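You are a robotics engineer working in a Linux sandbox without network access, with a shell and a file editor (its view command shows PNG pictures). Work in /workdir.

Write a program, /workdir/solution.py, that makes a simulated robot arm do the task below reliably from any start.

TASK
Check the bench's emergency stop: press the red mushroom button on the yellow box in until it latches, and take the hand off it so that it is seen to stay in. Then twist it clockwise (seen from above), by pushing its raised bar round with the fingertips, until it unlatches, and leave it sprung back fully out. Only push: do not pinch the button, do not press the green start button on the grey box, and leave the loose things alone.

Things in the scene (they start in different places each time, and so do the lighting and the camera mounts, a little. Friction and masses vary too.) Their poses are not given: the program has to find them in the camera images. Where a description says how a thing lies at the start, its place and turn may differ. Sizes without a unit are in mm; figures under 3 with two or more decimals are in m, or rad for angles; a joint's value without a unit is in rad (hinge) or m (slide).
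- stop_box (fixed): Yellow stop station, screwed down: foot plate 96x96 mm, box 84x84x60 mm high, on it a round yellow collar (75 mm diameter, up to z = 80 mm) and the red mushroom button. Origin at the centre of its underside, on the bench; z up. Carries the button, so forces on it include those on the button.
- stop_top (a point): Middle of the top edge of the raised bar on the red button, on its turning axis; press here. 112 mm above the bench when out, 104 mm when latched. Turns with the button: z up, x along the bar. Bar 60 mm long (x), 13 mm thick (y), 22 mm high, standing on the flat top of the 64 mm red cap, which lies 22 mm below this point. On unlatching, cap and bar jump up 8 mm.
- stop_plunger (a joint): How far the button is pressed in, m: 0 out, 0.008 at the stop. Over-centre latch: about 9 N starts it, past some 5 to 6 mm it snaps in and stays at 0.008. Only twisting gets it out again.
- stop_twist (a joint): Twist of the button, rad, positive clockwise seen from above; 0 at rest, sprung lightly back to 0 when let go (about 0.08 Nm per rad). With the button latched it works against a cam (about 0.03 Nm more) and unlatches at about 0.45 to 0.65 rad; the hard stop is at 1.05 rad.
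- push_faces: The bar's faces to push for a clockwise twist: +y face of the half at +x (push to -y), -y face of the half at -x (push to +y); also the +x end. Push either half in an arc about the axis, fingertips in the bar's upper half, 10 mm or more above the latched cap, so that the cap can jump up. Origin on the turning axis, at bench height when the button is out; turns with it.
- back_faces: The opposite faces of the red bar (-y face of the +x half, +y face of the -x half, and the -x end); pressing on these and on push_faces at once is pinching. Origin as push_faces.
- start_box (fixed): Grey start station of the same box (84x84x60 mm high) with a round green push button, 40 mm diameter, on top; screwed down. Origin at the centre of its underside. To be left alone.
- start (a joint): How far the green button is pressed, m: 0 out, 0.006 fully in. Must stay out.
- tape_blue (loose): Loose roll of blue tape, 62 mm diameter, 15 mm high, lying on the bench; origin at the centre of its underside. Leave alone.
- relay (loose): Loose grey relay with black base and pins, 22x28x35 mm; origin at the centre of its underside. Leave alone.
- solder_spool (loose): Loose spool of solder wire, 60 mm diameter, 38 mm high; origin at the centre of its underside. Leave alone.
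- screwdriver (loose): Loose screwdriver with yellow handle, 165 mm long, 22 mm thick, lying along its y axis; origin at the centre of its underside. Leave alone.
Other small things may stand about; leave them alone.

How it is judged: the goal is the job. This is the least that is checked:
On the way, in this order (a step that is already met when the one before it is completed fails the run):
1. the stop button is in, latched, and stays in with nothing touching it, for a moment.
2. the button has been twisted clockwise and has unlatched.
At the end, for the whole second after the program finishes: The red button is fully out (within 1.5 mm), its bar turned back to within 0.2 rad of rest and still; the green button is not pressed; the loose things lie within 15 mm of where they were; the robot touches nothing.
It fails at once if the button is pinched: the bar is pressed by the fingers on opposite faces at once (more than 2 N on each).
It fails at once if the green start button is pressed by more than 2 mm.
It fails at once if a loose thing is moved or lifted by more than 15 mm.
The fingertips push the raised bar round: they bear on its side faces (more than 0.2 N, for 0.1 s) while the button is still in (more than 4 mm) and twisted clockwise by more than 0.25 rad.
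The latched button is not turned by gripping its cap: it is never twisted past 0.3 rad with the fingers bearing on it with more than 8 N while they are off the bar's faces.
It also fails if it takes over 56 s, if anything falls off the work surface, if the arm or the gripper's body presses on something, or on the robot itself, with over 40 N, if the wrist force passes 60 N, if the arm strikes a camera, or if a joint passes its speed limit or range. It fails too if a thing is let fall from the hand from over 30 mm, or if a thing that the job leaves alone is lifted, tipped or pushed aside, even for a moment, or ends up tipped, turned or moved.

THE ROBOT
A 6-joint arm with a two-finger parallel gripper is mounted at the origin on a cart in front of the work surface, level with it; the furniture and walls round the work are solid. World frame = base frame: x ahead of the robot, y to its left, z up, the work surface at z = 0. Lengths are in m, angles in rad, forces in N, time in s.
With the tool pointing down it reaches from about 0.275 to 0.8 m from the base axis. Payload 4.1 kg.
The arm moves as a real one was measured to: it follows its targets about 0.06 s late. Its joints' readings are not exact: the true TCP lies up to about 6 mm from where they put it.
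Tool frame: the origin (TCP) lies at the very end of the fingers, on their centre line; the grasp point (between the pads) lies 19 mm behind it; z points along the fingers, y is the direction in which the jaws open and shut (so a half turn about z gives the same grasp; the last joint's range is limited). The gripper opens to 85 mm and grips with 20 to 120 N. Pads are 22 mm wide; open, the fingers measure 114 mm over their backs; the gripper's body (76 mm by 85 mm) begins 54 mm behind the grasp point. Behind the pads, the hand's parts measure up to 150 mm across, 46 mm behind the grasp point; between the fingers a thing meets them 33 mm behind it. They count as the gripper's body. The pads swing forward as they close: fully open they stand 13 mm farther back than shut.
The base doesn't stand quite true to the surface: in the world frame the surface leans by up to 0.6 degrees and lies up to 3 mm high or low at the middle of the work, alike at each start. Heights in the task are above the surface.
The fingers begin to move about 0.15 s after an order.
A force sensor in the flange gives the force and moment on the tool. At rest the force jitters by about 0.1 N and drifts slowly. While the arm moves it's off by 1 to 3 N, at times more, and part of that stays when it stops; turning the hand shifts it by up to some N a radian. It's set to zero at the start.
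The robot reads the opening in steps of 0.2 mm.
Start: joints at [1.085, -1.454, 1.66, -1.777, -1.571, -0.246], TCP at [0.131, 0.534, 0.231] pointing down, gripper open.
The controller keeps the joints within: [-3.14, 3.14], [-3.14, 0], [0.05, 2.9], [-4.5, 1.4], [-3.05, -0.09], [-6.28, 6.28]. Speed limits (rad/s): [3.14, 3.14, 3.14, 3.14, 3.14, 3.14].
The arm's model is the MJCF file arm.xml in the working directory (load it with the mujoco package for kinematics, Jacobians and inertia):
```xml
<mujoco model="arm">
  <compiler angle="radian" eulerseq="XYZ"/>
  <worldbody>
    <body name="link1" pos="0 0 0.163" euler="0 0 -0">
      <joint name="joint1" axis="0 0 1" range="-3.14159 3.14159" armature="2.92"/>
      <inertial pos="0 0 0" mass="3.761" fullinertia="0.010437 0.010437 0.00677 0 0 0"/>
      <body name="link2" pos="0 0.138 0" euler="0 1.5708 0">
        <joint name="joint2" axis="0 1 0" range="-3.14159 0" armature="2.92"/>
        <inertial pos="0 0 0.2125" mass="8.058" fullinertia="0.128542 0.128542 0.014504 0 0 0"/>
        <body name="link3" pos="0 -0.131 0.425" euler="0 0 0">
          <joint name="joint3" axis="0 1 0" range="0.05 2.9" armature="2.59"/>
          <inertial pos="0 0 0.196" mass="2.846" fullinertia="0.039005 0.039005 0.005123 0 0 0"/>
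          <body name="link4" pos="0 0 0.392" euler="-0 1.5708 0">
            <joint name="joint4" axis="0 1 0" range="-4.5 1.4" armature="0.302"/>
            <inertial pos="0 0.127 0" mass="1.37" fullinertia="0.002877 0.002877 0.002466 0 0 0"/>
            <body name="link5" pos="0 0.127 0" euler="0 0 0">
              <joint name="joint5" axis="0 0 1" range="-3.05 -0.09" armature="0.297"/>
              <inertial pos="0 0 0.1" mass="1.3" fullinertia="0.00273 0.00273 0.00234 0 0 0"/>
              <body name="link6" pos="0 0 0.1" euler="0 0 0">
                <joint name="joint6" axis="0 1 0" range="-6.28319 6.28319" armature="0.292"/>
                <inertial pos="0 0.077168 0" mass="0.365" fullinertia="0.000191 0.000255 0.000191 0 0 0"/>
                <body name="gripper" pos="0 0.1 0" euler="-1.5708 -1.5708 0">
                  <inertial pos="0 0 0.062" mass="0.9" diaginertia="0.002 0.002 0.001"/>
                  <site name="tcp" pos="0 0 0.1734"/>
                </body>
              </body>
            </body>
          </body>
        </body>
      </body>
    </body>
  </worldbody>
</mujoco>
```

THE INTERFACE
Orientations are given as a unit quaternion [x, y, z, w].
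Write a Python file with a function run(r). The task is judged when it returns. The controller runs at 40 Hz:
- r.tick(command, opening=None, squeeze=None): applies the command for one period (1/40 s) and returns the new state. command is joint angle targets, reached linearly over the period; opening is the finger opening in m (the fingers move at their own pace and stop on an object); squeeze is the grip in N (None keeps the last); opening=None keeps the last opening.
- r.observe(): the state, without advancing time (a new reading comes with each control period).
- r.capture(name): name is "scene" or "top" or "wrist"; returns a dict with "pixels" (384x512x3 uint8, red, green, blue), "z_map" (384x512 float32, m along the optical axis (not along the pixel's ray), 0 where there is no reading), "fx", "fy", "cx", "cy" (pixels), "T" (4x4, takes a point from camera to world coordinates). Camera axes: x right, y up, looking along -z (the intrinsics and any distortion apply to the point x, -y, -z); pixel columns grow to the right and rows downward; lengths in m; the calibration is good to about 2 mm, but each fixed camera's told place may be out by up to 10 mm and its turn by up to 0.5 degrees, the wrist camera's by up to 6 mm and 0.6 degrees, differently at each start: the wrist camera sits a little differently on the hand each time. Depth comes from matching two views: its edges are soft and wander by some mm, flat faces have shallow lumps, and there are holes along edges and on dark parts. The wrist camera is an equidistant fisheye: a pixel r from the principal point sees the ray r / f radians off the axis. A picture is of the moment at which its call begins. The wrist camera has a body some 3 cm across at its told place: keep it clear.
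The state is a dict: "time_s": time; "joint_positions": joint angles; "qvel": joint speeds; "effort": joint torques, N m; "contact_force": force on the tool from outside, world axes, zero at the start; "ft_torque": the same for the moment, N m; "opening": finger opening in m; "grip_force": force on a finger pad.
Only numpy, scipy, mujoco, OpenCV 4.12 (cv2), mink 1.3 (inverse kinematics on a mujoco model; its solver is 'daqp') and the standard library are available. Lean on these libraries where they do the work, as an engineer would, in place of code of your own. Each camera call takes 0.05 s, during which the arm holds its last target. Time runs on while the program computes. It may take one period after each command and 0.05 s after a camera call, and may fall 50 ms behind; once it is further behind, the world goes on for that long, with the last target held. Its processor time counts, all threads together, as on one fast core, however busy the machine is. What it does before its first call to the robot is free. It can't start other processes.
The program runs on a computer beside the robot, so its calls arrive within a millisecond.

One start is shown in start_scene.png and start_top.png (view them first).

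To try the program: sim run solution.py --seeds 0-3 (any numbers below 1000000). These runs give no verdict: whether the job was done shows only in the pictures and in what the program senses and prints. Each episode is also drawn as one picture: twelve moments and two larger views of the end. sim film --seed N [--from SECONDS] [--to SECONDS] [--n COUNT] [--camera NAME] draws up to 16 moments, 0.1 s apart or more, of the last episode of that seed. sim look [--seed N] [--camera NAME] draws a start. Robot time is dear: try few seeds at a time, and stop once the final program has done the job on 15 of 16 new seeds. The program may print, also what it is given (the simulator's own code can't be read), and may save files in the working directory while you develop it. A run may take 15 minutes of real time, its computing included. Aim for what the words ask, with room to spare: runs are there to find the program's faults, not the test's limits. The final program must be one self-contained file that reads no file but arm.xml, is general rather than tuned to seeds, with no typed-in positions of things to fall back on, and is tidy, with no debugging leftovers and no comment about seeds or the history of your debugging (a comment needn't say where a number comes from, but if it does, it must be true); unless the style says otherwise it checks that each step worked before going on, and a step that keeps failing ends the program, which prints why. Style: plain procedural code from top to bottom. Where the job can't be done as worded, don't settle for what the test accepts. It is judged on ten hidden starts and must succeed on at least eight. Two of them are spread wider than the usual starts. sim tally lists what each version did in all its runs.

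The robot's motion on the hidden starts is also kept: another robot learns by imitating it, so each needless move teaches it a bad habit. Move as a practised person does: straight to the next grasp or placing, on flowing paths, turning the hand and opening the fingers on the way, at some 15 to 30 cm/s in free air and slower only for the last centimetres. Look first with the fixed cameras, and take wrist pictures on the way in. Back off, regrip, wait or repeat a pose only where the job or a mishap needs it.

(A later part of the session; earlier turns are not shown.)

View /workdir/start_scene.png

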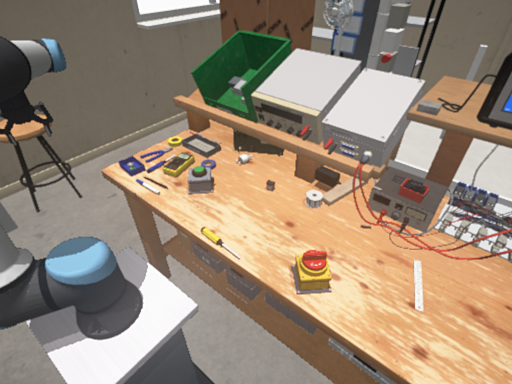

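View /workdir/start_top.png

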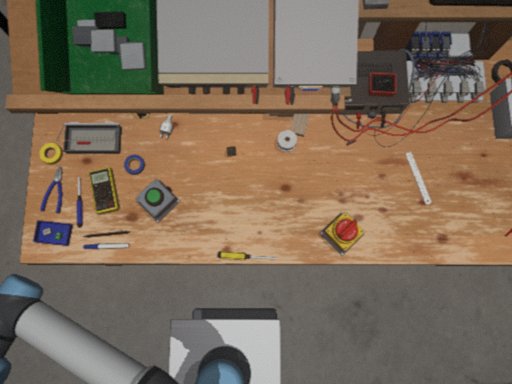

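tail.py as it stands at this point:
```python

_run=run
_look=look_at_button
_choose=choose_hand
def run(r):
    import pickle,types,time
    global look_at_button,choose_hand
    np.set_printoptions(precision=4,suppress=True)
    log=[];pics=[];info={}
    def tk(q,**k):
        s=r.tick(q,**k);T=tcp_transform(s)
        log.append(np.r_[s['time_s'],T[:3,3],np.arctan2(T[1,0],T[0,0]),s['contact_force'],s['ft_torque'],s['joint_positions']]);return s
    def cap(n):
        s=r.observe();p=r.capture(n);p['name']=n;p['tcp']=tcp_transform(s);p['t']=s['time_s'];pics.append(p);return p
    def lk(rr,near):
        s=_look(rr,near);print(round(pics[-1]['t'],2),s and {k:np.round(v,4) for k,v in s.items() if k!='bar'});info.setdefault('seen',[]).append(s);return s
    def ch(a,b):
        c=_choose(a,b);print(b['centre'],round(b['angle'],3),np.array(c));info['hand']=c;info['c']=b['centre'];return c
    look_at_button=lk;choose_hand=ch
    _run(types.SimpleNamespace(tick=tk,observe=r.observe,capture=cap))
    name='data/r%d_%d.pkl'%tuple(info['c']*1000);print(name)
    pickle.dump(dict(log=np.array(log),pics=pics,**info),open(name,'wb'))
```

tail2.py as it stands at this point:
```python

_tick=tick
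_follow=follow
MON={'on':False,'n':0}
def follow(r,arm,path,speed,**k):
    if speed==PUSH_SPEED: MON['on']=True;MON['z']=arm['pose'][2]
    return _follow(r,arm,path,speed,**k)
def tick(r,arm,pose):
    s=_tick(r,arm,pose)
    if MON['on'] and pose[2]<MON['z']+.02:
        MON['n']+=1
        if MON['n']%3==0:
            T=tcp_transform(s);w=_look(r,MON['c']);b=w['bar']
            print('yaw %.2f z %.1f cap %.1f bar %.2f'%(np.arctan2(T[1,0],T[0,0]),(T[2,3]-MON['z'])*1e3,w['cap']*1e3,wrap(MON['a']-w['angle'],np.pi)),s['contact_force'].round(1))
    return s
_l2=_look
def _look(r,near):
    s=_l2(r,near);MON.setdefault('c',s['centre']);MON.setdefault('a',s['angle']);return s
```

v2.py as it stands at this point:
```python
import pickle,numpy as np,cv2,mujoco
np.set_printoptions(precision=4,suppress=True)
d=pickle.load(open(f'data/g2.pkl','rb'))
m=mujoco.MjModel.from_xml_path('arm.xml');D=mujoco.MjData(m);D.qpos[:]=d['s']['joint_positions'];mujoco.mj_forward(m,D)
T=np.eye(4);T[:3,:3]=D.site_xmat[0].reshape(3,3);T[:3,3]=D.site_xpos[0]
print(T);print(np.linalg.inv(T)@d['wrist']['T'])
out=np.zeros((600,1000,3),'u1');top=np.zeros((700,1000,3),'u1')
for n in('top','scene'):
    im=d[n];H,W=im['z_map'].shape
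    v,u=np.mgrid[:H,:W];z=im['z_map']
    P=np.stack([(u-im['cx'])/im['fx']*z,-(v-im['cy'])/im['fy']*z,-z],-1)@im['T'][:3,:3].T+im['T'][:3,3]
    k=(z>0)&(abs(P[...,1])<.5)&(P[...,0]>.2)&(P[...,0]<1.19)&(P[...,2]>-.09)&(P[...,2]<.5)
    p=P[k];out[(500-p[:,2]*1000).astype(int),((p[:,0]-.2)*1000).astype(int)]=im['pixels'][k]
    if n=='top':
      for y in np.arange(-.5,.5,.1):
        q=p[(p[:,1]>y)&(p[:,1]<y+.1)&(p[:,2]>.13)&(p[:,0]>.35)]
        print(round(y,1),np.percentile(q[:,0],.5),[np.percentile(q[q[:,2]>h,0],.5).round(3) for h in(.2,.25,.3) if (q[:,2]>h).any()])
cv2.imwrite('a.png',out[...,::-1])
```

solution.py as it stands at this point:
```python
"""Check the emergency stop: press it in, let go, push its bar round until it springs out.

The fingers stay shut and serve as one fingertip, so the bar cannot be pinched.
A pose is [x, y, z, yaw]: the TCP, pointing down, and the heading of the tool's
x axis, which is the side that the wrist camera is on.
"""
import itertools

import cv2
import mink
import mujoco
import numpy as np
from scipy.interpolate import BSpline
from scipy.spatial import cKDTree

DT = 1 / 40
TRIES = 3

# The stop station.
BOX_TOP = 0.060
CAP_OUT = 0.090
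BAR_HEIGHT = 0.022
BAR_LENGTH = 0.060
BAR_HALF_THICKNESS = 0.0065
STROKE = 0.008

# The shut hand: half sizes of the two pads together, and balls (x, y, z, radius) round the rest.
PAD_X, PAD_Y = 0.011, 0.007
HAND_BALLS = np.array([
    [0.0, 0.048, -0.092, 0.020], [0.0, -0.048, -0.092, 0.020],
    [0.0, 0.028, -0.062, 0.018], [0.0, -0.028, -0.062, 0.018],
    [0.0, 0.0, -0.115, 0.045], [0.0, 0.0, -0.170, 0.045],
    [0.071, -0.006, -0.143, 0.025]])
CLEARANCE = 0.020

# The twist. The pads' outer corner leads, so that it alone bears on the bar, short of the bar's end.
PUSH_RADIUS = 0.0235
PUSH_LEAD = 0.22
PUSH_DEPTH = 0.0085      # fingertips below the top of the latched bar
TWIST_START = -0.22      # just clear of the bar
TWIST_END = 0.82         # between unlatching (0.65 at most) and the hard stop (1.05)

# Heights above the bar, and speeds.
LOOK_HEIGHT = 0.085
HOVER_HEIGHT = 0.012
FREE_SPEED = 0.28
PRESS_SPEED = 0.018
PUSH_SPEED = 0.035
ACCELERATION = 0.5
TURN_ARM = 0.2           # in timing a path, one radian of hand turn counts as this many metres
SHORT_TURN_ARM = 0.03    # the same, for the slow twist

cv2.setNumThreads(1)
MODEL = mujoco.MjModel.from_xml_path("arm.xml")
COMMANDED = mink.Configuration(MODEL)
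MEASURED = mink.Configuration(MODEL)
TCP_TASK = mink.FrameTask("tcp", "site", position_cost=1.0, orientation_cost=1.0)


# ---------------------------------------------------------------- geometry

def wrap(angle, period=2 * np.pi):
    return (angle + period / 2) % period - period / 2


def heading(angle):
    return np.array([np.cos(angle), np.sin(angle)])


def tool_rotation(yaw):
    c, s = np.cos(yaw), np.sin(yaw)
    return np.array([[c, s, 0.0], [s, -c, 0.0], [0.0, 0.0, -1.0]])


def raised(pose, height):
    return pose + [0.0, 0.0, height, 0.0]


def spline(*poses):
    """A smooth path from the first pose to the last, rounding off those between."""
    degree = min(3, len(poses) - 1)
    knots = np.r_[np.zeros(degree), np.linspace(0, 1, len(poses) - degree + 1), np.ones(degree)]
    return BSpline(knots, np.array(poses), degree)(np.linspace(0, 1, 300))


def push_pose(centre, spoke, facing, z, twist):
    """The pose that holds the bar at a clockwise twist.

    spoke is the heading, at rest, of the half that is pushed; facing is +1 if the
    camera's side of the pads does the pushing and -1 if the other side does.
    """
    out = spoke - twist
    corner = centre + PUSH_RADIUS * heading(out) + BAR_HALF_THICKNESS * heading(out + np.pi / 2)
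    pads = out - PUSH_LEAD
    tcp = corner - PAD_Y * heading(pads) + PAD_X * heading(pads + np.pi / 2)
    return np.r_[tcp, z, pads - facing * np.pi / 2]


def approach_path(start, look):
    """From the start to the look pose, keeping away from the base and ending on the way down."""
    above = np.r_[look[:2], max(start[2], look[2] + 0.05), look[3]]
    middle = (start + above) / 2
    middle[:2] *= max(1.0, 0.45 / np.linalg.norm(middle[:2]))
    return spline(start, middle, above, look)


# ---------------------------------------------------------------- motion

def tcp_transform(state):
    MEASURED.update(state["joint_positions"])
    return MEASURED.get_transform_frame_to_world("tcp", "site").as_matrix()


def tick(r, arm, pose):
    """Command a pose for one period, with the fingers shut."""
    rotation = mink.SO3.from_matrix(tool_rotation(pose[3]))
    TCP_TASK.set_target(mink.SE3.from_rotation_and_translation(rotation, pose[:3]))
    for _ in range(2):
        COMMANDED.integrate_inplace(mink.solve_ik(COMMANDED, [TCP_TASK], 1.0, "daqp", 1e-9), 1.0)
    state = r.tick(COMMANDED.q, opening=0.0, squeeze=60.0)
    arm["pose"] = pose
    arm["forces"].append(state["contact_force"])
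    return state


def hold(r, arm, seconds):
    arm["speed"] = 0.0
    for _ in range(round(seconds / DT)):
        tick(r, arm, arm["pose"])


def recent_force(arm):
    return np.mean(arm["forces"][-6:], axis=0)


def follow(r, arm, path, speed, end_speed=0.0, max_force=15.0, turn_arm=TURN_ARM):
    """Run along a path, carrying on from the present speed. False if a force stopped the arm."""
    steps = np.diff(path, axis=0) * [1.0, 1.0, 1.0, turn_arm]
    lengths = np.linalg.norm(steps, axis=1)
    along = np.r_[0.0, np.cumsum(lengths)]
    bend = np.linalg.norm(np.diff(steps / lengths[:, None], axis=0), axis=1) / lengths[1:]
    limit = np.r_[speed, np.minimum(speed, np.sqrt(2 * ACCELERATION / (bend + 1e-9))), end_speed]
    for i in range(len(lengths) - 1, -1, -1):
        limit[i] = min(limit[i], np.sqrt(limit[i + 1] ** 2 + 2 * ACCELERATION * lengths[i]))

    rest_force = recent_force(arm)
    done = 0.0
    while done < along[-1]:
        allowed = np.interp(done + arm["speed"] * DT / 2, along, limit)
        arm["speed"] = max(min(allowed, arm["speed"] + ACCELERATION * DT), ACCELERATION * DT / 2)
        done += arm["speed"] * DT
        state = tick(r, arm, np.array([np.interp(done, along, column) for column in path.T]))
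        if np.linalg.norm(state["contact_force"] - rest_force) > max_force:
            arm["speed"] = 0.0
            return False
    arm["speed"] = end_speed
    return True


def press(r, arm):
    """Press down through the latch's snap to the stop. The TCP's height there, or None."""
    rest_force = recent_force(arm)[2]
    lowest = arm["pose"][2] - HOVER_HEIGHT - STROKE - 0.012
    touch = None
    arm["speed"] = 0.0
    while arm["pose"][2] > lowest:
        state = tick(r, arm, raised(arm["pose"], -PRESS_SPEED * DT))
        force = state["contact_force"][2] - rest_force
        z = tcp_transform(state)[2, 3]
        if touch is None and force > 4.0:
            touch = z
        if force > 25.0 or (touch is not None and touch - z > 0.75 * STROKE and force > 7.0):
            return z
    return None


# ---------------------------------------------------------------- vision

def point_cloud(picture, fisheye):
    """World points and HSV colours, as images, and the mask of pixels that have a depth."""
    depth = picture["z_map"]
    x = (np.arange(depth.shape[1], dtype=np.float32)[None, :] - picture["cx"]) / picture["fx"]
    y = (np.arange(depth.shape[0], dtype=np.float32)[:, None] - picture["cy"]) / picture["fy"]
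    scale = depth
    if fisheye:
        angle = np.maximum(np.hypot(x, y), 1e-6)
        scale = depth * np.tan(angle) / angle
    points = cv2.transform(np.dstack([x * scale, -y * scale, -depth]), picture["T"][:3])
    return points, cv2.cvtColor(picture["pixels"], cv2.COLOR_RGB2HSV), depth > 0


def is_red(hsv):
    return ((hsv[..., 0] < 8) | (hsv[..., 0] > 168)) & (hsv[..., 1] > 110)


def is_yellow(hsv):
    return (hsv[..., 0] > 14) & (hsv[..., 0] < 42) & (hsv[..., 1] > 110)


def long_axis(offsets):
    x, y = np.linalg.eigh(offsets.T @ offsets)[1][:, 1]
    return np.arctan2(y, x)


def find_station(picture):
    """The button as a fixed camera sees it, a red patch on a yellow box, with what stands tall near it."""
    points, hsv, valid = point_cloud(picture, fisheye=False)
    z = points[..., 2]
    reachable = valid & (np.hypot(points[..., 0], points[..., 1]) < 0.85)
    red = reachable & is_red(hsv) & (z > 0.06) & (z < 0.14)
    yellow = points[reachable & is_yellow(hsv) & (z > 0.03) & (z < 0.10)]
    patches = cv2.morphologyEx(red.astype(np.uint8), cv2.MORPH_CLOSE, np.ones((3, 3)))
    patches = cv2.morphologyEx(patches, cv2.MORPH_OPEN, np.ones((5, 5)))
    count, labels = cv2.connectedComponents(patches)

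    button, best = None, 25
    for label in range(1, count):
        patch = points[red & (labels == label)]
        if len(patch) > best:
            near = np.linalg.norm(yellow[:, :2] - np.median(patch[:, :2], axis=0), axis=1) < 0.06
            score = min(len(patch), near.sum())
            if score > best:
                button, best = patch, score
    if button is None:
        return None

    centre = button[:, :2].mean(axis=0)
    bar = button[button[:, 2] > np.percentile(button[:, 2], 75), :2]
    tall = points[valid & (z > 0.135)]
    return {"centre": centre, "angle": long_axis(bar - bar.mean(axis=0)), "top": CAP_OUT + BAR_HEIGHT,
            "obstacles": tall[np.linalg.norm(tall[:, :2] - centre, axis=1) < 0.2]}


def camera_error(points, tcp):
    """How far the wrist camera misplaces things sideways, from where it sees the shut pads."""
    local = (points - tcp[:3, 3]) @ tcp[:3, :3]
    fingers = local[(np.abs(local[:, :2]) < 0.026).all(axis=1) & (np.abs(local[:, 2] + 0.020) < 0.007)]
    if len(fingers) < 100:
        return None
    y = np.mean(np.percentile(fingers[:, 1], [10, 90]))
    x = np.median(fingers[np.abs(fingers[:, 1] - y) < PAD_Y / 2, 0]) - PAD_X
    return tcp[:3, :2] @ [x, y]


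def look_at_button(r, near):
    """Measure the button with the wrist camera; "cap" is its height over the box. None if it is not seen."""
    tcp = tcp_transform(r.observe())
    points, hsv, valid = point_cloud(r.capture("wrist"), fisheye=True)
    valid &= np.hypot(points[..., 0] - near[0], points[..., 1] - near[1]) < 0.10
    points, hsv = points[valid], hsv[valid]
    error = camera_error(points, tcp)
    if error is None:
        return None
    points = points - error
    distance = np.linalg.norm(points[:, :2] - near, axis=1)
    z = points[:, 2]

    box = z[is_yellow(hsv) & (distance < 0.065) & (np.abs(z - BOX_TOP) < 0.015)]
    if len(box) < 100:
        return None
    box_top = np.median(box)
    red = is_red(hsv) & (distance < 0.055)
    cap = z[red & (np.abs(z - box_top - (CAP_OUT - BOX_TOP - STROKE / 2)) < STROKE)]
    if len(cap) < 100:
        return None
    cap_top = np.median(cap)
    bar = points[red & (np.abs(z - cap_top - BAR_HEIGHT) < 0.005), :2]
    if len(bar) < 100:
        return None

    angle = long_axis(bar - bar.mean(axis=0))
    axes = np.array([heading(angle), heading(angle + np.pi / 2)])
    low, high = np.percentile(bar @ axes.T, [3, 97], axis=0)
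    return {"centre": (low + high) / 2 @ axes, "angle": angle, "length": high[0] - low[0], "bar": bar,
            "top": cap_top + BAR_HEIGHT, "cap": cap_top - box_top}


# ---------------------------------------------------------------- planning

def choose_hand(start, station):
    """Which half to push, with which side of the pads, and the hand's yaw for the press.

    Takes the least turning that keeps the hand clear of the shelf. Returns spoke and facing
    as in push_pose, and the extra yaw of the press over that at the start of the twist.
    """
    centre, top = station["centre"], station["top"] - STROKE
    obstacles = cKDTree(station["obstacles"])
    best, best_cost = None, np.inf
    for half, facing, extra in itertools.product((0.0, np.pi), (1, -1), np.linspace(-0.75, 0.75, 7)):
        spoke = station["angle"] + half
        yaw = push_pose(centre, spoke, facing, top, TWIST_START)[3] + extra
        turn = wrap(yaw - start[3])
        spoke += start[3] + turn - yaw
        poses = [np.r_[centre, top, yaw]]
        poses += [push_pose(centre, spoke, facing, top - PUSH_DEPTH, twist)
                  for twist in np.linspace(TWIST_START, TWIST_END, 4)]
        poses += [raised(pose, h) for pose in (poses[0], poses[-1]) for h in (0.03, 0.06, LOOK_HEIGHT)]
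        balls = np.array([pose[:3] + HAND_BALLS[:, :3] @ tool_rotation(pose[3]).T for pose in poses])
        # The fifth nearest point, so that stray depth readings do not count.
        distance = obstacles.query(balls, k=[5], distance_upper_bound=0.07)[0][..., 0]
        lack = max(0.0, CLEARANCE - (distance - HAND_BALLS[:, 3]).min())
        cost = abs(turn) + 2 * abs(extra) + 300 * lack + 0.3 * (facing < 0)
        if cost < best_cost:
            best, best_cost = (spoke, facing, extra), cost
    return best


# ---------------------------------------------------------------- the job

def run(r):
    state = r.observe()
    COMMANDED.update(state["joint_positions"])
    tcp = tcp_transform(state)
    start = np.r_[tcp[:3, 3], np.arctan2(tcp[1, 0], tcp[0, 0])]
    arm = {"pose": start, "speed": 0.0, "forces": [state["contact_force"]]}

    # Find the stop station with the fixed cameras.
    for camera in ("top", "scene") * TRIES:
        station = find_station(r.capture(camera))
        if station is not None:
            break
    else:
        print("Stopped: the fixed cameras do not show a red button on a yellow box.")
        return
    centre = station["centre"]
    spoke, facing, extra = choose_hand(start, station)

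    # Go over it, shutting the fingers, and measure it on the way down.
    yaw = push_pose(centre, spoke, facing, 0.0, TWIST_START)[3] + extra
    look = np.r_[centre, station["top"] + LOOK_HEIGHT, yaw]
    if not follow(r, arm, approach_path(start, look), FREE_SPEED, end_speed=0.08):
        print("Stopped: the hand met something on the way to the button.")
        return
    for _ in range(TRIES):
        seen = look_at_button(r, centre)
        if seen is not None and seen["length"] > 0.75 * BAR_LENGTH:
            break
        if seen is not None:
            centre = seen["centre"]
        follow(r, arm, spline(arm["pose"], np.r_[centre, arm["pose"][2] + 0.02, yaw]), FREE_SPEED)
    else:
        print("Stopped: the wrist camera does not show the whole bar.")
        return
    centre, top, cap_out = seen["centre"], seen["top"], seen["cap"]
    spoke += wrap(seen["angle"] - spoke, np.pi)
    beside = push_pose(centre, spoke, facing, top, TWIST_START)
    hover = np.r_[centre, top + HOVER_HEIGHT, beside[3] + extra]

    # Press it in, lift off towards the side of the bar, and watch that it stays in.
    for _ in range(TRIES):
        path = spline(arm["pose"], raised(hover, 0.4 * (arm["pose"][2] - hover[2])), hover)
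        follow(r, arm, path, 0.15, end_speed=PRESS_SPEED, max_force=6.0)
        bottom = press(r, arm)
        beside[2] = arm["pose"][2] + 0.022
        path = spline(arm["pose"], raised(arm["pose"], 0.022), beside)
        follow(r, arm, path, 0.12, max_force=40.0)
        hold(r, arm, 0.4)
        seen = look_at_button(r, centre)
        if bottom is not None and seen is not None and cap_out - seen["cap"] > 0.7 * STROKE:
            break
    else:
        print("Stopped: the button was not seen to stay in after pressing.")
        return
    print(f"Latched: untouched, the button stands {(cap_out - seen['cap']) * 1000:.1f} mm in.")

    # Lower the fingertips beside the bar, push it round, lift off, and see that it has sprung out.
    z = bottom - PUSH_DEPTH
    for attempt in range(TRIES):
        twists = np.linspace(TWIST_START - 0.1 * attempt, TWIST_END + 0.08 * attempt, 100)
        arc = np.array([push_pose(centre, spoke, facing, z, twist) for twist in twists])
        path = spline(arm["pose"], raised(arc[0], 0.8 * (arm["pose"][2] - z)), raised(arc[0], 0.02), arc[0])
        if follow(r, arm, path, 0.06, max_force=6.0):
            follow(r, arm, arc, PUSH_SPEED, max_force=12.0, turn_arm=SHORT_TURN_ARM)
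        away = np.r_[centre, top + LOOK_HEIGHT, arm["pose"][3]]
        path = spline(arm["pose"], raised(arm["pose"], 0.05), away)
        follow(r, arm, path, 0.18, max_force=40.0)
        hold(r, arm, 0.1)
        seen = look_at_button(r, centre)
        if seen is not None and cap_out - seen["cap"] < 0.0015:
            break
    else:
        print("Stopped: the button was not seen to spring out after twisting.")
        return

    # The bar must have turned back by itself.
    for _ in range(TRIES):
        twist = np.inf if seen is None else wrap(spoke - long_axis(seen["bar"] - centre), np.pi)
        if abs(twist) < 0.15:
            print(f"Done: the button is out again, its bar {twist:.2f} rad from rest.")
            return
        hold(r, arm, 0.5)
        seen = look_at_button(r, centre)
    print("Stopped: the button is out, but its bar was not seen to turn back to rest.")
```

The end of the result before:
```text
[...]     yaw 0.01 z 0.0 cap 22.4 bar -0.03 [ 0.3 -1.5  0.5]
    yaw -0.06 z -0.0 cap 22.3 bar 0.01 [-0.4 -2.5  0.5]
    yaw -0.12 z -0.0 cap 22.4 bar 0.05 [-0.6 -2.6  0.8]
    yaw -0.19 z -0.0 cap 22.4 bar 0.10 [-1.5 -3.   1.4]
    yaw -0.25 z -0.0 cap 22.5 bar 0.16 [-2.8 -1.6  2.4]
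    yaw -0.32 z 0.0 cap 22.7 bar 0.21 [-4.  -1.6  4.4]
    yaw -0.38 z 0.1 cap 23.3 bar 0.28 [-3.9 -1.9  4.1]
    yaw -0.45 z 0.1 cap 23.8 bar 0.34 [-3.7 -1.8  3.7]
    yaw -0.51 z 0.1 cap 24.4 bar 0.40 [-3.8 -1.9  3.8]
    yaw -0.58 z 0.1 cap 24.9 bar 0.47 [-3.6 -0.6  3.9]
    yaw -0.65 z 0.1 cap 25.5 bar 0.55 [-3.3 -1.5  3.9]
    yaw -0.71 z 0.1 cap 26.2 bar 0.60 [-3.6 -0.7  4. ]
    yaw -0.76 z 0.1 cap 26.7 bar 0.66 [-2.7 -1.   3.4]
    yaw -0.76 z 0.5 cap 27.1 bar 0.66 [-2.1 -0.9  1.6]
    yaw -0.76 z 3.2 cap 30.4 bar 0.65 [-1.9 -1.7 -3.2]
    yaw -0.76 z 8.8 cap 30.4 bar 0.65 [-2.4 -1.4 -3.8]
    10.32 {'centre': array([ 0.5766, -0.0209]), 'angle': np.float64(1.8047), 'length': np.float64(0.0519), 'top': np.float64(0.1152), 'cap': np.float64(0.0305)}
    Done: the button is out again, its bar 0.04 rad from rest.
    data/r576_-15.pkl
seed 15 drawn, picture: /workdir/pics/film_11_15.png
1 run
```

```bash
cd /workdir; cat > v6.py <<'E'
import pickle,numpy as np,cv2,solution as S
np.set_printoptions(precision=2,suppress=True)
for f in('r616_166','r508_-316','r576_-15'):
    d=pickle.load(open(f'data/{f}.pkl','rb'));W=[p for p in d['pics'] if p['name']=='wrist']
    for w in W[:2]+W[-1:]:
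        P,h,ok=S.point_cloud(w,True);print(f,S.camera_error(P[ok],w['tcp'])@w['tcp'][:3,:3]*1000)
c=d['seen'][0]['centre'];ims=[]
for w in (W[2],W[7],W[12],W[17]):
    P,h,ok=S.point_cloud(w,True);T=w['tcp'];e=S.camera_error(P[ok],T);Q=(P-e-T[:3,3])@T[:3,:3]*1000
    a=cv2.resize((np.clip(w['pixels'][170:290,215:335,::-1]/255.,0,1)**.6*255).astype('u1'),(480,480),interpolation=0)
    b=np.zeros((480,480,3),'u1');red=ok&S.is_red(h)&(Q[...,2]<1)&(Q[...,2]>-20)&(abs(Q[...,:2]).max(-1)<59)
    for q in Q[red]: b[int(300-q[0]*4)%480,int(200+q[1]*4)%480]=cv2.applyColorMap(np.uint8([[-q[2]*12 if q[2]<0 else 0]]),2)[0,0]
    cv2.rectangle(b,(200-28,300-44),(228,344),(255,255,255));cc=(np.r_[c,0]-T[:3,3])@T[:3,:3]*1000;cv2.circle(b,(int(200+cc[1]*4),int(300-cc[0]*4)),4,(255,255,255),-1)
    ims.append(np.vstack([a,b]))
cv2.imwrite('a.png',np.hstack(ims))
# cross-section of the bar from the first look
w=W[1];P,h,ok=S.point_cloud(w,True);P=(P-S.camera_error(P[ok],w['tcp']))[ok&S.is_red(h)];an=d['seen'][0]['angle']
u=(P[:,:2]-c)@S.heading(an);v=(P[:,:2]-c)@S.heading(an-np.pi/2)
for x in np.arange(-12,14,1.):
    k=(abs(u)<.02)&(abs(v*1000-x)<.5)
    if k.any():print(x,k.sum(),np.percentile(P[k,2]*1000,[10,50,90]))
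E
python v6.py
```

View /workdir/a.png

```text
r616_166 [-3.54 -0.47 -0.  ]
r616_166 [-3.7  0.1  0. ]
r616_166 [-3.53 -0.53  0.  ]
r508_-316 [ 1.27 -0.61 -0.  ]
r508_-316 [ 1.19 -0.63  0.  ]
r508_-316 [ 1.3 -1.1  0. ]
r576_-15 [ 2.   -6.26  0.  ]
r576_-15 [ 1.74 -6.3   0.  ]
r576_-15 [ 1.97 -6.17 -0.  ]
-12.0 57 [85.42 85.89 87.1 ]
-11.0 30 [86.74 88.03 89.32]
-10.0 39 [88.51 90.5  92.37]
-9.0 14 [91.4  93.14 93.84]
-8.0 36 [94.13 95.24 96.76]
-7.0 24 [96.46 97.81 99.05]
-6.0 36 [ 99.17 100.71 101.62]
-5.0 53 [100.92 102.29 103.26]
-4.0 111 [103.13 103.93 104.58]
-3.0 109 [103.5  104.34 105.08]
-2.0 104 [104.41 105.29 105.86]
-1.0 113 [105.36 106.33 106.92]
0.0 140 [105.8  106.52 107.18]
1.0 147 [105.83 106.58 107.54]
2.0 162 [105.9  106.56 107.41]
3.0 166 [105.45 106.21 107.08]
4.0 196 [103.9  105.19 106.36]
5.0 174 [103.29 104.19 105.33]
6.0 150 [103.13 103.92 104.75]
7.0 461 [ 86.44  98.66 104.01]
8.0 380 [ 84.89  91.11 101.93]
9.0 129 [83.84 84.84 85.46]
10.0 128 [83.73 84.6  85.32]
11.0 116 [83.75 84.43 85.63]
12.0 113 [83.83 84.66 85.51]
13.0 137 [83.88 84.55 85.35]
```

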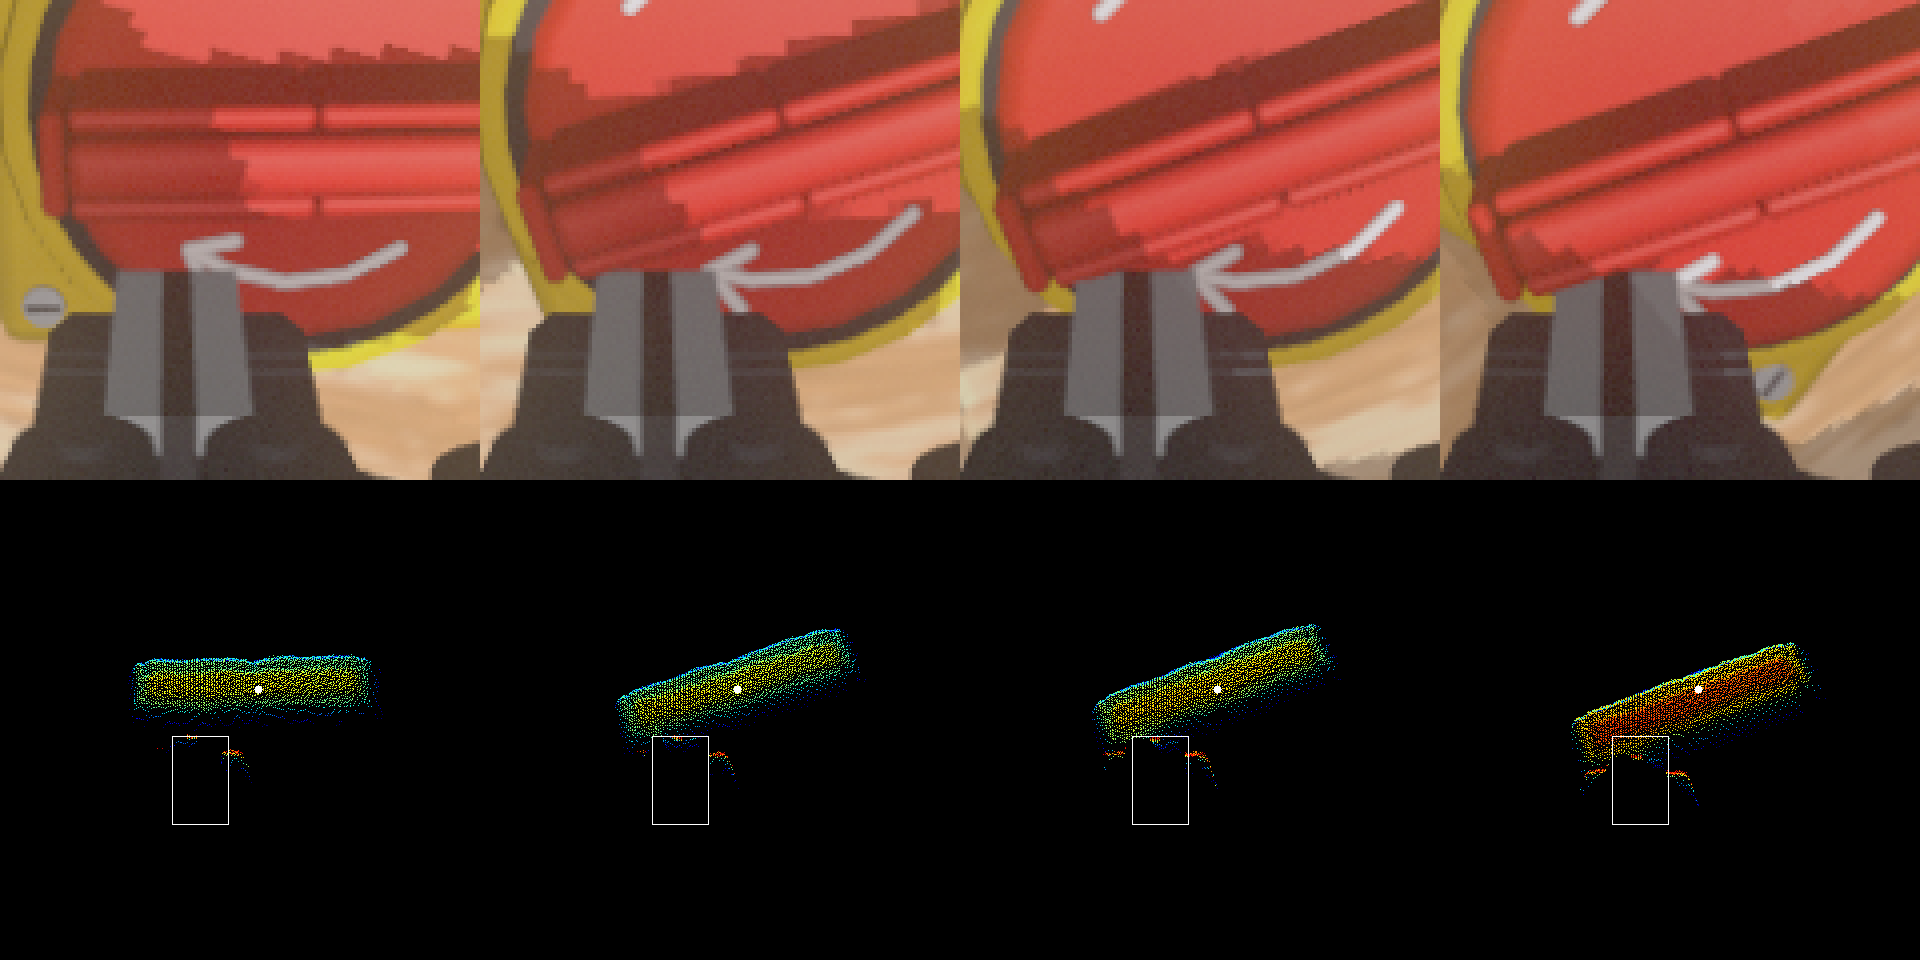

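```bash
cd /workdir; python - <<'E'
s=open('solution.py').read()
def rep(a,b):
    global s
    assert a in s,a
    s=s.replace(a,b)
rep('''PUSH_RADIUS = 0.0235
PUSH_LEAD = 0.22
''','''PUSH_RADIUS = 0.022
PUSH_LEAD = 0.18
PUSH_GIVE = 0.002        # how far the pushed bar trails the pads' commanded place
''')
rep("TWIST_START = -0.22 ","TWIST_START = -0.28 ")
rep("TWIST_END = 0.82 ","TWIST_END = 0.84 ")
rep("PUSH_SPEED = 0.035","PUSH_SPEED = 0.030")
rep("+ BAR_HALF_THICKNESS * heading(out","+ (BAR_HALF_THICKNESS - PUSH_GIVE) * heading(out")
a=s.index("    bar = points[red & (np.abs(z - cap_top");b=s.index("# ---------------------------------------------------------------- planning")
s=s[:a]+'''    return {"cap": cap_top - box_top, "top": cap_top + BAR_HEIGHT,
            "bar": points[red & (np.abs(z - cap_top - BAR_HEIGHT) < 0.005)]}


def fit_bar(seen):
    """The bar's centre and heading. None unless it is seen from end to end."""
    if seen is None or len(seen["bar"]) < 100:
        return None
    xy, z = seen["bar"][:, :2], seen["bar"][:, 2]
    angle = long_axis(xy - xy.mean(axis=0))
    along, across = heading(angle), heading(angle + np.pi / 2)
    low, high = np.percentile(xy @ along, [3, 97])
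    if high - low < 0.75 * BAR_LENGTH:
        return None
    ridge = np.median(xy[z > np.median(z)] @ across)
    return (low + high) / 2 * along + ridge * across, angle


'''+s[b:]
rep('''    """Measure the button with the wrist camera; "cap" is its height over the box. None if it is not seen."""''',
'''    """Take a wrist picture of the button. None if it is not seen.

    Returns the cap's height over the box, the height of the bar's top, and the points on that top.
    """''')
rep('''        if seen is not None and seen["length"] > 0.75 * BAR_LENGTH:
            break
        if seen is not None:
            centre = seen["centre"]
        follow(r, arm, spline(arm["pose"], np.r_[centre, arm["pose"][2] + 0.02, yaw]), FREE_SPEED)
''','''        bar = fit_bar(seen)
        if bar is not None:
            break
        hold(r, arm, 0.1)
        follow(r, arm, spline(arm["pose"], raised(arm["pose"], 0.03)), FREE_SPEED)
''')
rep('''    centre, top, cap_out = seen["centre"], seen["top"], seen["cap"]
    spoke += wrap(seen["angle"] - spoke, np.pi)
''','''    centre, angle = bar
    top, cap_out = seen["top"], seen["cap"]
    spoke += wrap(angle - spoke, np.pi)
''')
rep('''        twist = np.inf if seen is None else wrap(spoke - long_axis(seen["bar"] - centre), np.pi)
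        if abs(twist) < 0.15:
            print(f"Done: the button is out again, its bar {twist:.2f} rad from rest.")
            return
''','''        if seen is not None and len(seen["bar"]) >= 100:
            twist = wrap(spoke - long_axis(seen["bar"][:, :2] - centre), np.pi)
            if abs(twist) < 0.15:
                print(f"Done: the button is out again, its bar {twist:.2f} rad from rest.")
                return
''')
open('solution.py','w').write(s)
t=open('tail.py').read()
t=t.replace("s=_look(rr,near);","s=_look(rr,near);b=fit_bar(s);b and s.update(centre=b[0],angle=b[1]);").replace("k:np.round(v,4) for","k:np.round(v,4).tolist() for")
open('tail.py','w').write(t)
t=open('tail2.py').read()
t=t.replace("w=_look(r,MON['c']);b=w['bar']","w=_look(r,MON['c']);w=w or {'cap':0,'bar':np.ones((3,3))};w['angle']=long_axis(w['bar'][:,:2]-MON['c'])").replace("s=_l2(r,near);MON.setdefault('c',s['centre']);MON.setdefault('a',s['angle']);return s","s=_l2(r,near)\n    if 'c' not in MON: MON['c'],MON['a']=fit_bar(s)\n    return s").replace("%3==0","%5==0")
open('tail2.py','w').write(t)
E
cat > off2.py <<'E'
import pickle,numpy as np,solution as S
from scipy.spatial import cKDTree
start=np.array([.1306,.5342,.2313,1.331])
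d=pickle.load(open('data/g2.pkl','rb'));P,h,ok=S.point_cloud(d['top'],False);tall=P[ok&(P[...,2]>.135)]
for x,y in((.60,0),(.63,-.1),(.65,.1),(.67,0)):
  row=[]
  for a in np.arange(0,np.pi,np.pi/8):
    c=np.array([x,y]);st=dict(centre=c,angle=a,top=.112,obstacles=tall[np.linalg.norm(tall[:,:2]-c,axis=1)<.2])
    sp,f,e=S.choose_hand(start,st);yaw=S.push_pose(c,sp,f,0,S.TWIST_START)[3]+e
    poses=[np.r_[c,.104,yaw]]+[S.push_pose(c,sp,f,.0955,t) for t in np.linspace(-.28,.84,9)]+list(S.approach_path(start,np.r_[c,.197,yaw]))
    B=np.array([p[:3]+S.HAND_BALLS[:,:3]@S.tool_rotation(p[3]).T for p in poses])
    cl=(cKDTree(tall[tall[:,0]>.5]).query(B,k=[5])[0][...,0]-S.HAND_BALLS[:,3]).min()
    row.append(f"t{yaw-start[3]:+.1f} f{f:+d} e{e:+.2f} c{cl*1000:.0f}")
  print(x,y,' | '.join(row))
E
python off2.py
cat solution.py tail.py tail2.py > dbg2.py; sim run dbg2.py --seeds 35-35
sed 's/(1, -1), np.linspace/(-1,), np.linspace/' dbg2.py > dbg3.py; sim run dbg3.py --seeds 20-20
```

```text
0.6 0 t+0.3 f+1 e+0.00 c58 | t+0.7 f+1 e+0.00 c63 | t+1.1 f+1 e+0.00 c65 | t+1.5 f+1 e+0.00 c65 | t-1.2 f+1 e+0.00 c60 | t-0.8 f+1 e+0.00 c66 | t-0.4 f+1 e+0.00 c66 | t-0.1 f+1 e+0.00 c61
0.63 -0.1 t+0.3 f+1 e+0.00 c30 | t+0.7 f+1 e+0.00 c34 | t+1.1 f+1 e+0.00 c35 | t+1.5 f+1 e+0.00 c35 | t-0.7 f+1 e+0.50 c25 | t-0.8 f+1 e+0.00 c22 | t-0.4 f+1 e+0.00 c25 | t-0.1 f+1 e+0.00 c28
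0.65 0.1 t-0.4 f+1 e-0.75 c17 | t+0.7 f+1 e+0.00 c11 | t+1.1 f+1 e+0.00 c11 | t+1.5 f+1 e+0.00 c11 | t-0.7 f+1 e+0.50 c14 | t-0.6 f+1 e+0.25 c19 | t-0.4 f+1 e+0.00 c20 | t-0.3 f+1 e-0.25 c16
0.67 0 t+0.3 f+1 e+0.00 c-1 | t+0.7 f+1 e+0.00 c-1 | t+1.1 f+1 e+0.00 c-2 | t+1.5 f+1 e+0.00 c-2 | t+1.9 f+1 e+0.00 c-2 | t+2.3 f-1 e+0.00 c15 | t+2.2 f-1 e-0.50 c22 | t-0.3 f+1 e-0.25 c4
seed 35: ran (10.97 s)
  peaks (forces smoothed over 0.04 s; joint_speed as a share of its limit): {'wrist_N': 10.64, 'joint_speed': 0.25}
  printed:
    [0.6431 0.084 ] 2.054 [2.0541 1.     0.    ]
    3.0 {'cap': 0.0297, 'top': 0.1078, 'centre': [0.6451, 0.0839], 'angle': 1.986}
    5.7 {'cap': 0.0217, 'top': 0.0996, 'centre': [0.6456, 0.0848], 'angle': 1.9918}
    Latched: untouched, the button stands 8.0 mm in.
    yaw 0.47 z -0.1 cap 21.9 bar 0.00 [-1.5  0.4  1.1]
    yaw 0.37 z -0.0 cap 21.8 bar -0.01 [-0.7 -0.5 -0.5]
    yaw 0.27 z -0.0 cap 21.8 bar 0.00 [-1.5  0.3 -0.2]
    yaw 0.17 z -0.0 cap 21.8 bar 0.08 [-3.4 -0.3  0.2]
    yaw 0.08 z -0.0 cap 21.8 bar 0.15 [-3.5  0.2  0.2]
    yaw -0.02 z 0.0 cap 22.1 bar 0.24 [-5.   0.3  3.7]
    yaw -0.12 z 0.1 cap 22.9 bar 0.34 [-4.8  0.6  3.4]
    yaw -0.22 z 0.1 cap 23.6 bar 0.44 [-4.4  0.9  3.4]
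    yaw -0.32 z 0.2 cap 24.5 bar 0.54 [-4.9  2.1  3.5]
    yaw -0.41 z 0.2 cap 25.3 bar 0.64 [-5.1  2.   3.5]
    yaw -0.51 z 0.1 cap 26.3 bar 0.73 [-5.3  2.9  3.5]
    yaw -0.59 z 0.2 cap 29.8 bar 0.86 [-4.6  2.9  2.8]
    yaw -0.60 z 1.7 cap 29.9 bar 0.83 [-3.9  2.6 -4.2]
    yaw -0.60 z 10.9 cap 29.9 bar 0.80 [-3.8  2.7 -2.8]
    9.62 {'cap': 0.0297, 'top': 0.1078, 'centre': [0.6462, 0.0828], 'angle': 1.9381}
    Done: the button is out again, its bar 0.04 rad from rest.
    data/r643_83.pkl
seed 35 drawn, picture: /workdir/pics/film_12_35.png
1 run
seed 20: ran (12.45 s)
  peaks (forces smoothed over 0.04 s; joint_speed as a share of its limit): {'wrist_N': 10.52, 'joint_speed': 0.27}
  printed:
    [ 0.469  -0.3965] 3.102 [-0.0394 -1.      0.    ]
    4.1 {'cap': 0.0299, 'top': 0.1115, 'centre': [0.4691, -0.3869], 'angle': -3.0984}
    7.15 {'cap': 0.022, 'top': 0.1037}
    Latched: untouched, the button stands 7.9 mm in.
    yaw 1.67 z -0.1 cap 22.2 bar 0.54 [-1.4  0.1  0.1]
    yaw 1.57 z -0.0 cap 22.1 bar 0.61 [-1.   0.   0.3]
    yaw 1.47 z -0.0 cap 22.1 bar 0.85 [-1.3  0.4  0.4]
    yaw 1.37 z -0.1 cap 22.1 bar 0.98 [-1.   2.1  0.8]
    yaw 1.28 z -0.1 cap 22.2 bar 1.13 [-0.7  3.5  1.4]
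    yaw 1.18 z 0.1 cap 22.7 bar 1.37 [-0.4  4.2  3.5]
    yaw 1.08 z 0.2 cap 23.4 bar 1.40 [1.5 4.2 3.5]
    yaw 0.98 z 0.3 cap 24.2 bar 1.40 [1.6 4.3 3.4]
    yaw 0.88 z 0.3 cap 25.0 bar 1.53 [3.6 3.7 4.5]
    yaw 0.79 z 0.4 cap 25.9 bar -1.48 [4.  3.  4.2]
    yaw 0.69 z 0.4 cap 26.7 bar -1.04 [4.4 2.8 4.4]
    yaw 0.60 z 0.4 cap 30.0 bar -0.88 [4.9 2.  3.3]
    yaw 0.59 z 1.9 cap 30.0 bar -1.29 [ 5.5  2.4 -4.1]
    yaw 0.59 z 11.1 cap 29.9 bar 1.50 [ 5.4  1.7 -3.7]
    11.1 {'cap': 0.0299, 'top': 0.1115, 'centre': [0.4707, -0.3864], 'angle': -3.1307}
    Done: the button is out again, its bar 0.03 rad from rest.
    data/r468_-396.pkl
seed 20 drawn, picture: /workdir/pics/film_13_20.png
1 run
```

View /workdir/pics/film_12_35.png

```bash
cd /workdir; sed -n '225,380p' solution.py; python - <<'E'
import pickle,numpy as np,solution as S
from scipy.spatial import cKDTree
d=pickle.load(open('data/r643_83.pkl','rb'));O=[]
for w in d['pics'][1:]:
    P,h,ok=S.point_cloud(w,True);Q=(P-w['tcp'][:3,3])@w['tcp'][:3,:3]
    O.append(P[ok&(P[...,2]>.14)&(P[...,0]>.7)&(Q[...,0]>.04)][::5])
O=np.vstack(O);print('shelf x',np.percentile(O[:,0],[.1,1,5]))
B=np.array([l[1:4]+S.HAND_BALLS[:,:3]@S.tool_rotation(l[4]).T for l in d['log']])
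print((cKDTree(O).query(B,k=[20])[0][...,0]-S.HAND_BALLS[:,3]).min(0))
E
```

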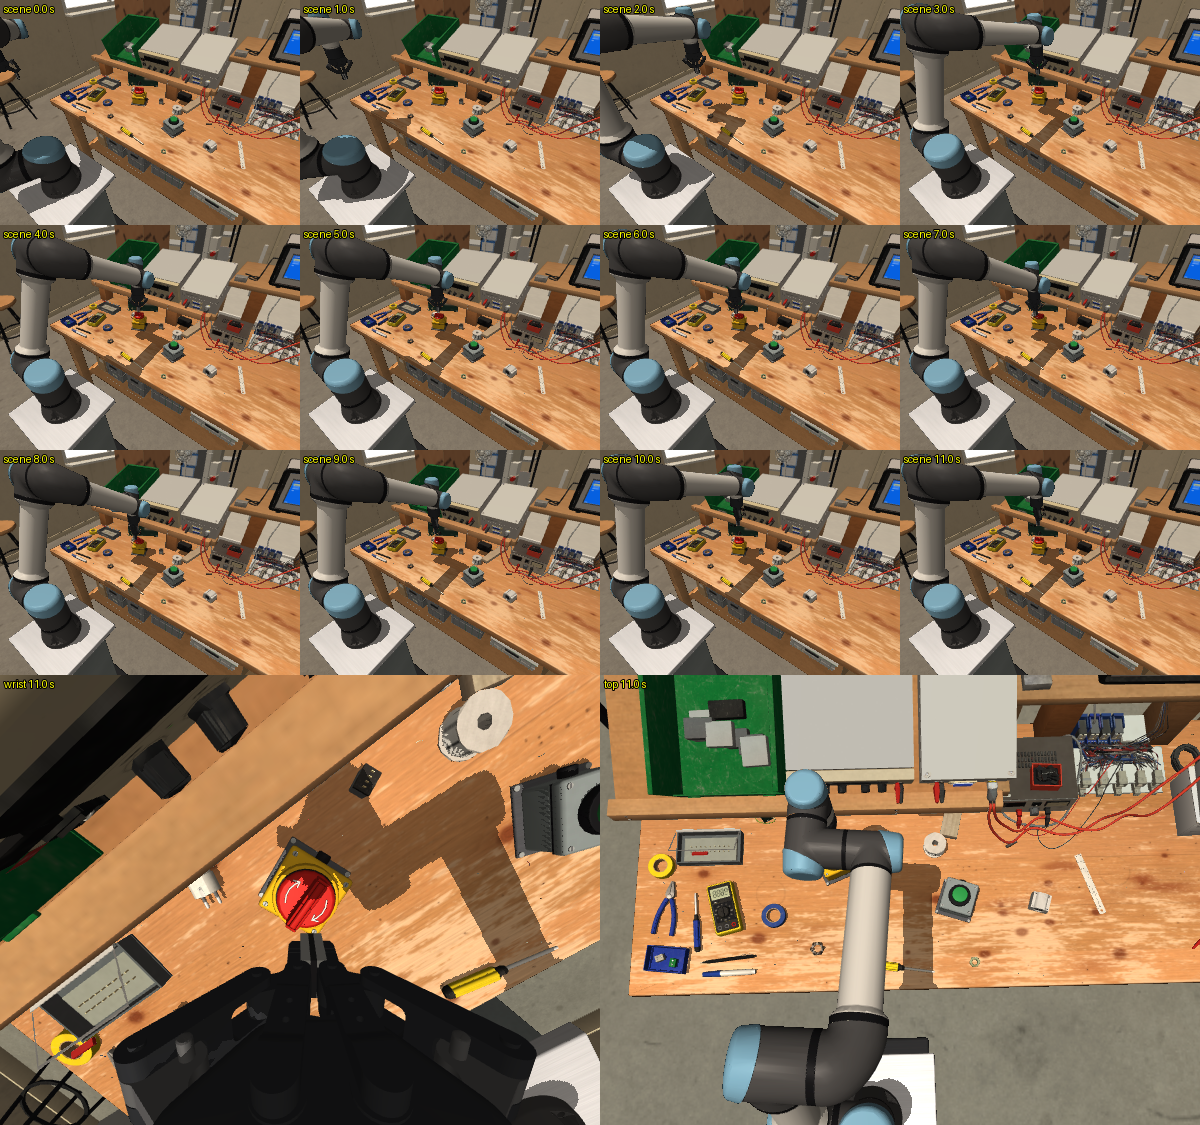

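```text
    if button is None:
        return None

    centre = button[:, :2].mean(axis=0)
    bar = button[button[:, 2] > np.percentile(button[:, 2], 75), :2]
    tall = points[valid & (z > 0.135)]
    return {"centre": centre, "angle": long_axis(bar - bar.mean(axis=0)), "top": CAP_OUT + BAR_HEIGHT,
            "obstacles": tall[np.linalg.norm(tall[:, :2] - centre, axis=1) < 0.2]}


def camera_error(points, tcp):
    """How far the wrist camera misplaces things sideways, from where it sees the shut pads."""
    local = (points - tcp[:3, 3]) @ tcp[:3, :3]
    fingers = local[(np.abs(local[:, :2]) < 0.026).all(axis=1) & (np.abs(local[:, 2] + 0.020) < 0.007)]
    if len(fingers) < 100:
        return None
    y = np.mean(np.percentile(fingers[:, 1], [10, 90]))
    x = np.median(fingers[np.abs(fingers[:, 1] - y) < PAD_Y / 2, 0]) - PAD_X
    return tcp[:3, :2] @ [x, y]


def look_at_button(r, near):
    """Take a wrist picture of the button. None if it is not seen.

    Returns the cap's height over the box, the height of the bar's top, and the points on that top.
    """
    tcp = tcp_transform(r.observe())
    points, hsv, valid = point_cloud(r.capture("wrist"), fisheye=True)
    valid &= np.hypot(points[..., 0] - near[0], points[..., 1] - near[1]) < 0.10
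    points, hsv = points[valid], hsv[valid]
    error = camera_error(points, tcp)
    if error is None:
        return None
    points = points - error
    distance = np.linalg.norm(points[:, :2] - near, axis=1)
    z = points[:, 2]

    box = z[is_yellow(hsv) & (distance < 0.065) & (np.abs(z - BOX_TOP) < 0.015)]
    if len(box) < 100:
        return None
    box_top = np.median(box)
    red = is_red(hsv) & (distance < 0.055)
    cap = z[red & (np.abs(z - box_top - (CAP_OUT - BOX_TOP - STROKE / 2)) < STROKE)]
    if len(cap) < 100:
        return None
    cap_top = np.median(cap)
    return {"cap": cap_top - box_top, "top": cap_top + BAR_HEIGHT,
            "bar": points[red & (np.abs(z - cap_top - BAR_HEIGHT) < 0.005)]}


def fit_bar(seen):
    """The bar's centre and heading. None unless it is seen from end to end."""
    if seen is None or len(seen["bar"]) < 100:
        return None
    xy, z = seen["bar"][:, :2], seen["bar"][:, 2]
    angle = long_axis(xy - xy.mean(axis=0))
    along, across = heading(angle), heading(angle + np.pi / 2)
    low, high = np.percentile(xy @ along, [3, 97])
    if high - low < 0.75 * BAR_LENGTH:
        return None
    ridge = np.median(xy[z > np.median(z)] @ across)
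    return (low + high) / 2 * along + ridge * across, angle


# ---------------------------------------------------------------- planning

def choose_hand(start, station):
    """Which half to push, with which side of the pads, and the hand's yaw for the press.

    Takes the least turning that keeps the hand clear of the shelf. Returns spoke and facing
    as in push_pose, and the extra yaw of the press over that at the start of the twist.
    """
    centre, top = station["centre"], station["top"] - STROKE
    obstacles = cKDTree(station["obstacles"])
    best, best_cost = None, np.inf
    for half, facing, extra in itertools.product((0.0, np.pi), (1, -1), np.linspace(-0.75, 0.75, 7)):
        spoke = station["angle"] + half
        yaw = push_pose(centre, spoke, facing, top, TWIST_START)[3] + extra
        turn = wrap(yaw - start[3])
        spoke += start[3] + turn - yaw
        poses = [np.r_[centre, top, yaw]]
        poses += [push_pose(centre, spoke, facing, top - PUSH_DEPTH, twist)
                  for twist in np.linspace(TWIST_START, TWIST_END, 4)]
        poses += [raised(pose, h) for pose in (poses[0], poses[-1]) for h in (0.03, 0.06, LOOK_HEIGHT)]
        balls = np.array([pose[:3] + HAND_BALLS[:, :3] @ tool_rotation(pose[3]).T for pose in poses])
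        # The fifth nearest point, so that stray depth readings do not count.
        distance = obstacles.query(balls, k=[5], distance_upper_bound=0.07)[0][..., 0]
        lack = max(0.0, CLEARANCE - (distance - HAND_BALLS[:, 3]).min())
        cost = abs(turn) + 2 * abs(extra) + 300 * lack + 0.3 * (facing < 0)
        if cost < best_cost:
            best, best_cost = (spoke, facing, extra), cost
    return best


# ---------------------------------------------------------------- the job

def run(r):
    state = r.observe()
    COMMANDED.update(state["joint_positions"])
    tcp = tcp_transform(state)
    start = np.r_[tcp[:3, 3], np.arctan2(tcp[1, 0], tcp[0, 0])]
    arm = {"pose": start, "speed": 0.0, "forces": [state["contact_force"]]}

    # Find the stop station with the fixed cameras.
    for camera in ("top", "scene") * TRIES:
        station = find_station(r.capture(camera))
        if station is not None:
            break
    else:
        print("Stopped: the fixed cameras do not show a red button on a yellow box.")
        return
    centre = station["centre"]
    spoke, facing, extra = choose_hand(start, station)

    # Go over it, shutting the fingers, and measure it on the way down.
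    yaw = push_pose(centre, spoke, facing, 0.0, TWIST_START)[3] + extra
    look = np.r_[centre, station["top"] + LOOK_HEIGHT, yaw]
    if not follow(r, arm, approach_path(start, look), FREE_SPEED, end_speed=0.08):
        print("Stopped: the hand met something on the way to the button.")
        return
    for _ in range(TRIES):
        seen = look_at_button(r, centre)
        bar = fit_bar(seen)
        if bar is not None:
            break
        hold(r, arm, 0.1)
        follow(r, arm, spline(arm["pose"], raised(arm["pose"], 0.03)), FREE_SPEED)
    else:
        print("Stopped: the wrist camera does not show the whole bar.")
        return
    centre, angle = bar
    top, cap_out = seen["top"], seen["cap"]
    spoke += wrap(angle - spoke, np.pi)
    beside = push_pose(centre, spoke, facing, top, TWIST_START)
    hover = np.r_[centre, top + HOVER_HEIGHT, beside[3] + extra]

    # Press it in, lift off towards the side of the bar, and watch that it stays in.
    for _ in range(TRIES):
        path = spline(arm["pose"], raised(hover, 0.4 * (arm["pose"][2] - hover[2])), hover)
        follow(r, arm, path, 0.15, end_speed=PRESS_SPEED, max_force=6.0)
        bottom = press(r, arm)
        beside[2] = arm["pose"][2] + 0.022
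        path = spline(arm["pose"], raised(arm["pose"], 0.022), beside)
        follow(r, arm, path, 0.12, max_force=40.0)
        hold(r, arm, 0.4)
        seen = look_at_button(r, centre)
        if bottom is not None and seen is not None and cap_out - seen["cap"] > 0.7 * STROKE:
            break
    else:
        print("Stopped: the button was not seen to stay in after pressing.")
        return
    print(f"Latched: untouched, the button stands {(cap_out - seen['cap']) * 1000:.1f} mm in.")

    # Lower the fingertips beside the bar, push it round, lift off, and see that it has sprung out.
    z = bottom - PUSH_DEPTH
    for attempt in range(TRIES):
shelf x [0.72170652 0.72230933 0.72288115]
[0.0391318  0.0392808  0.0466502  0.05139366 0.04325008 0.05919451
 0.0253703 ]
```

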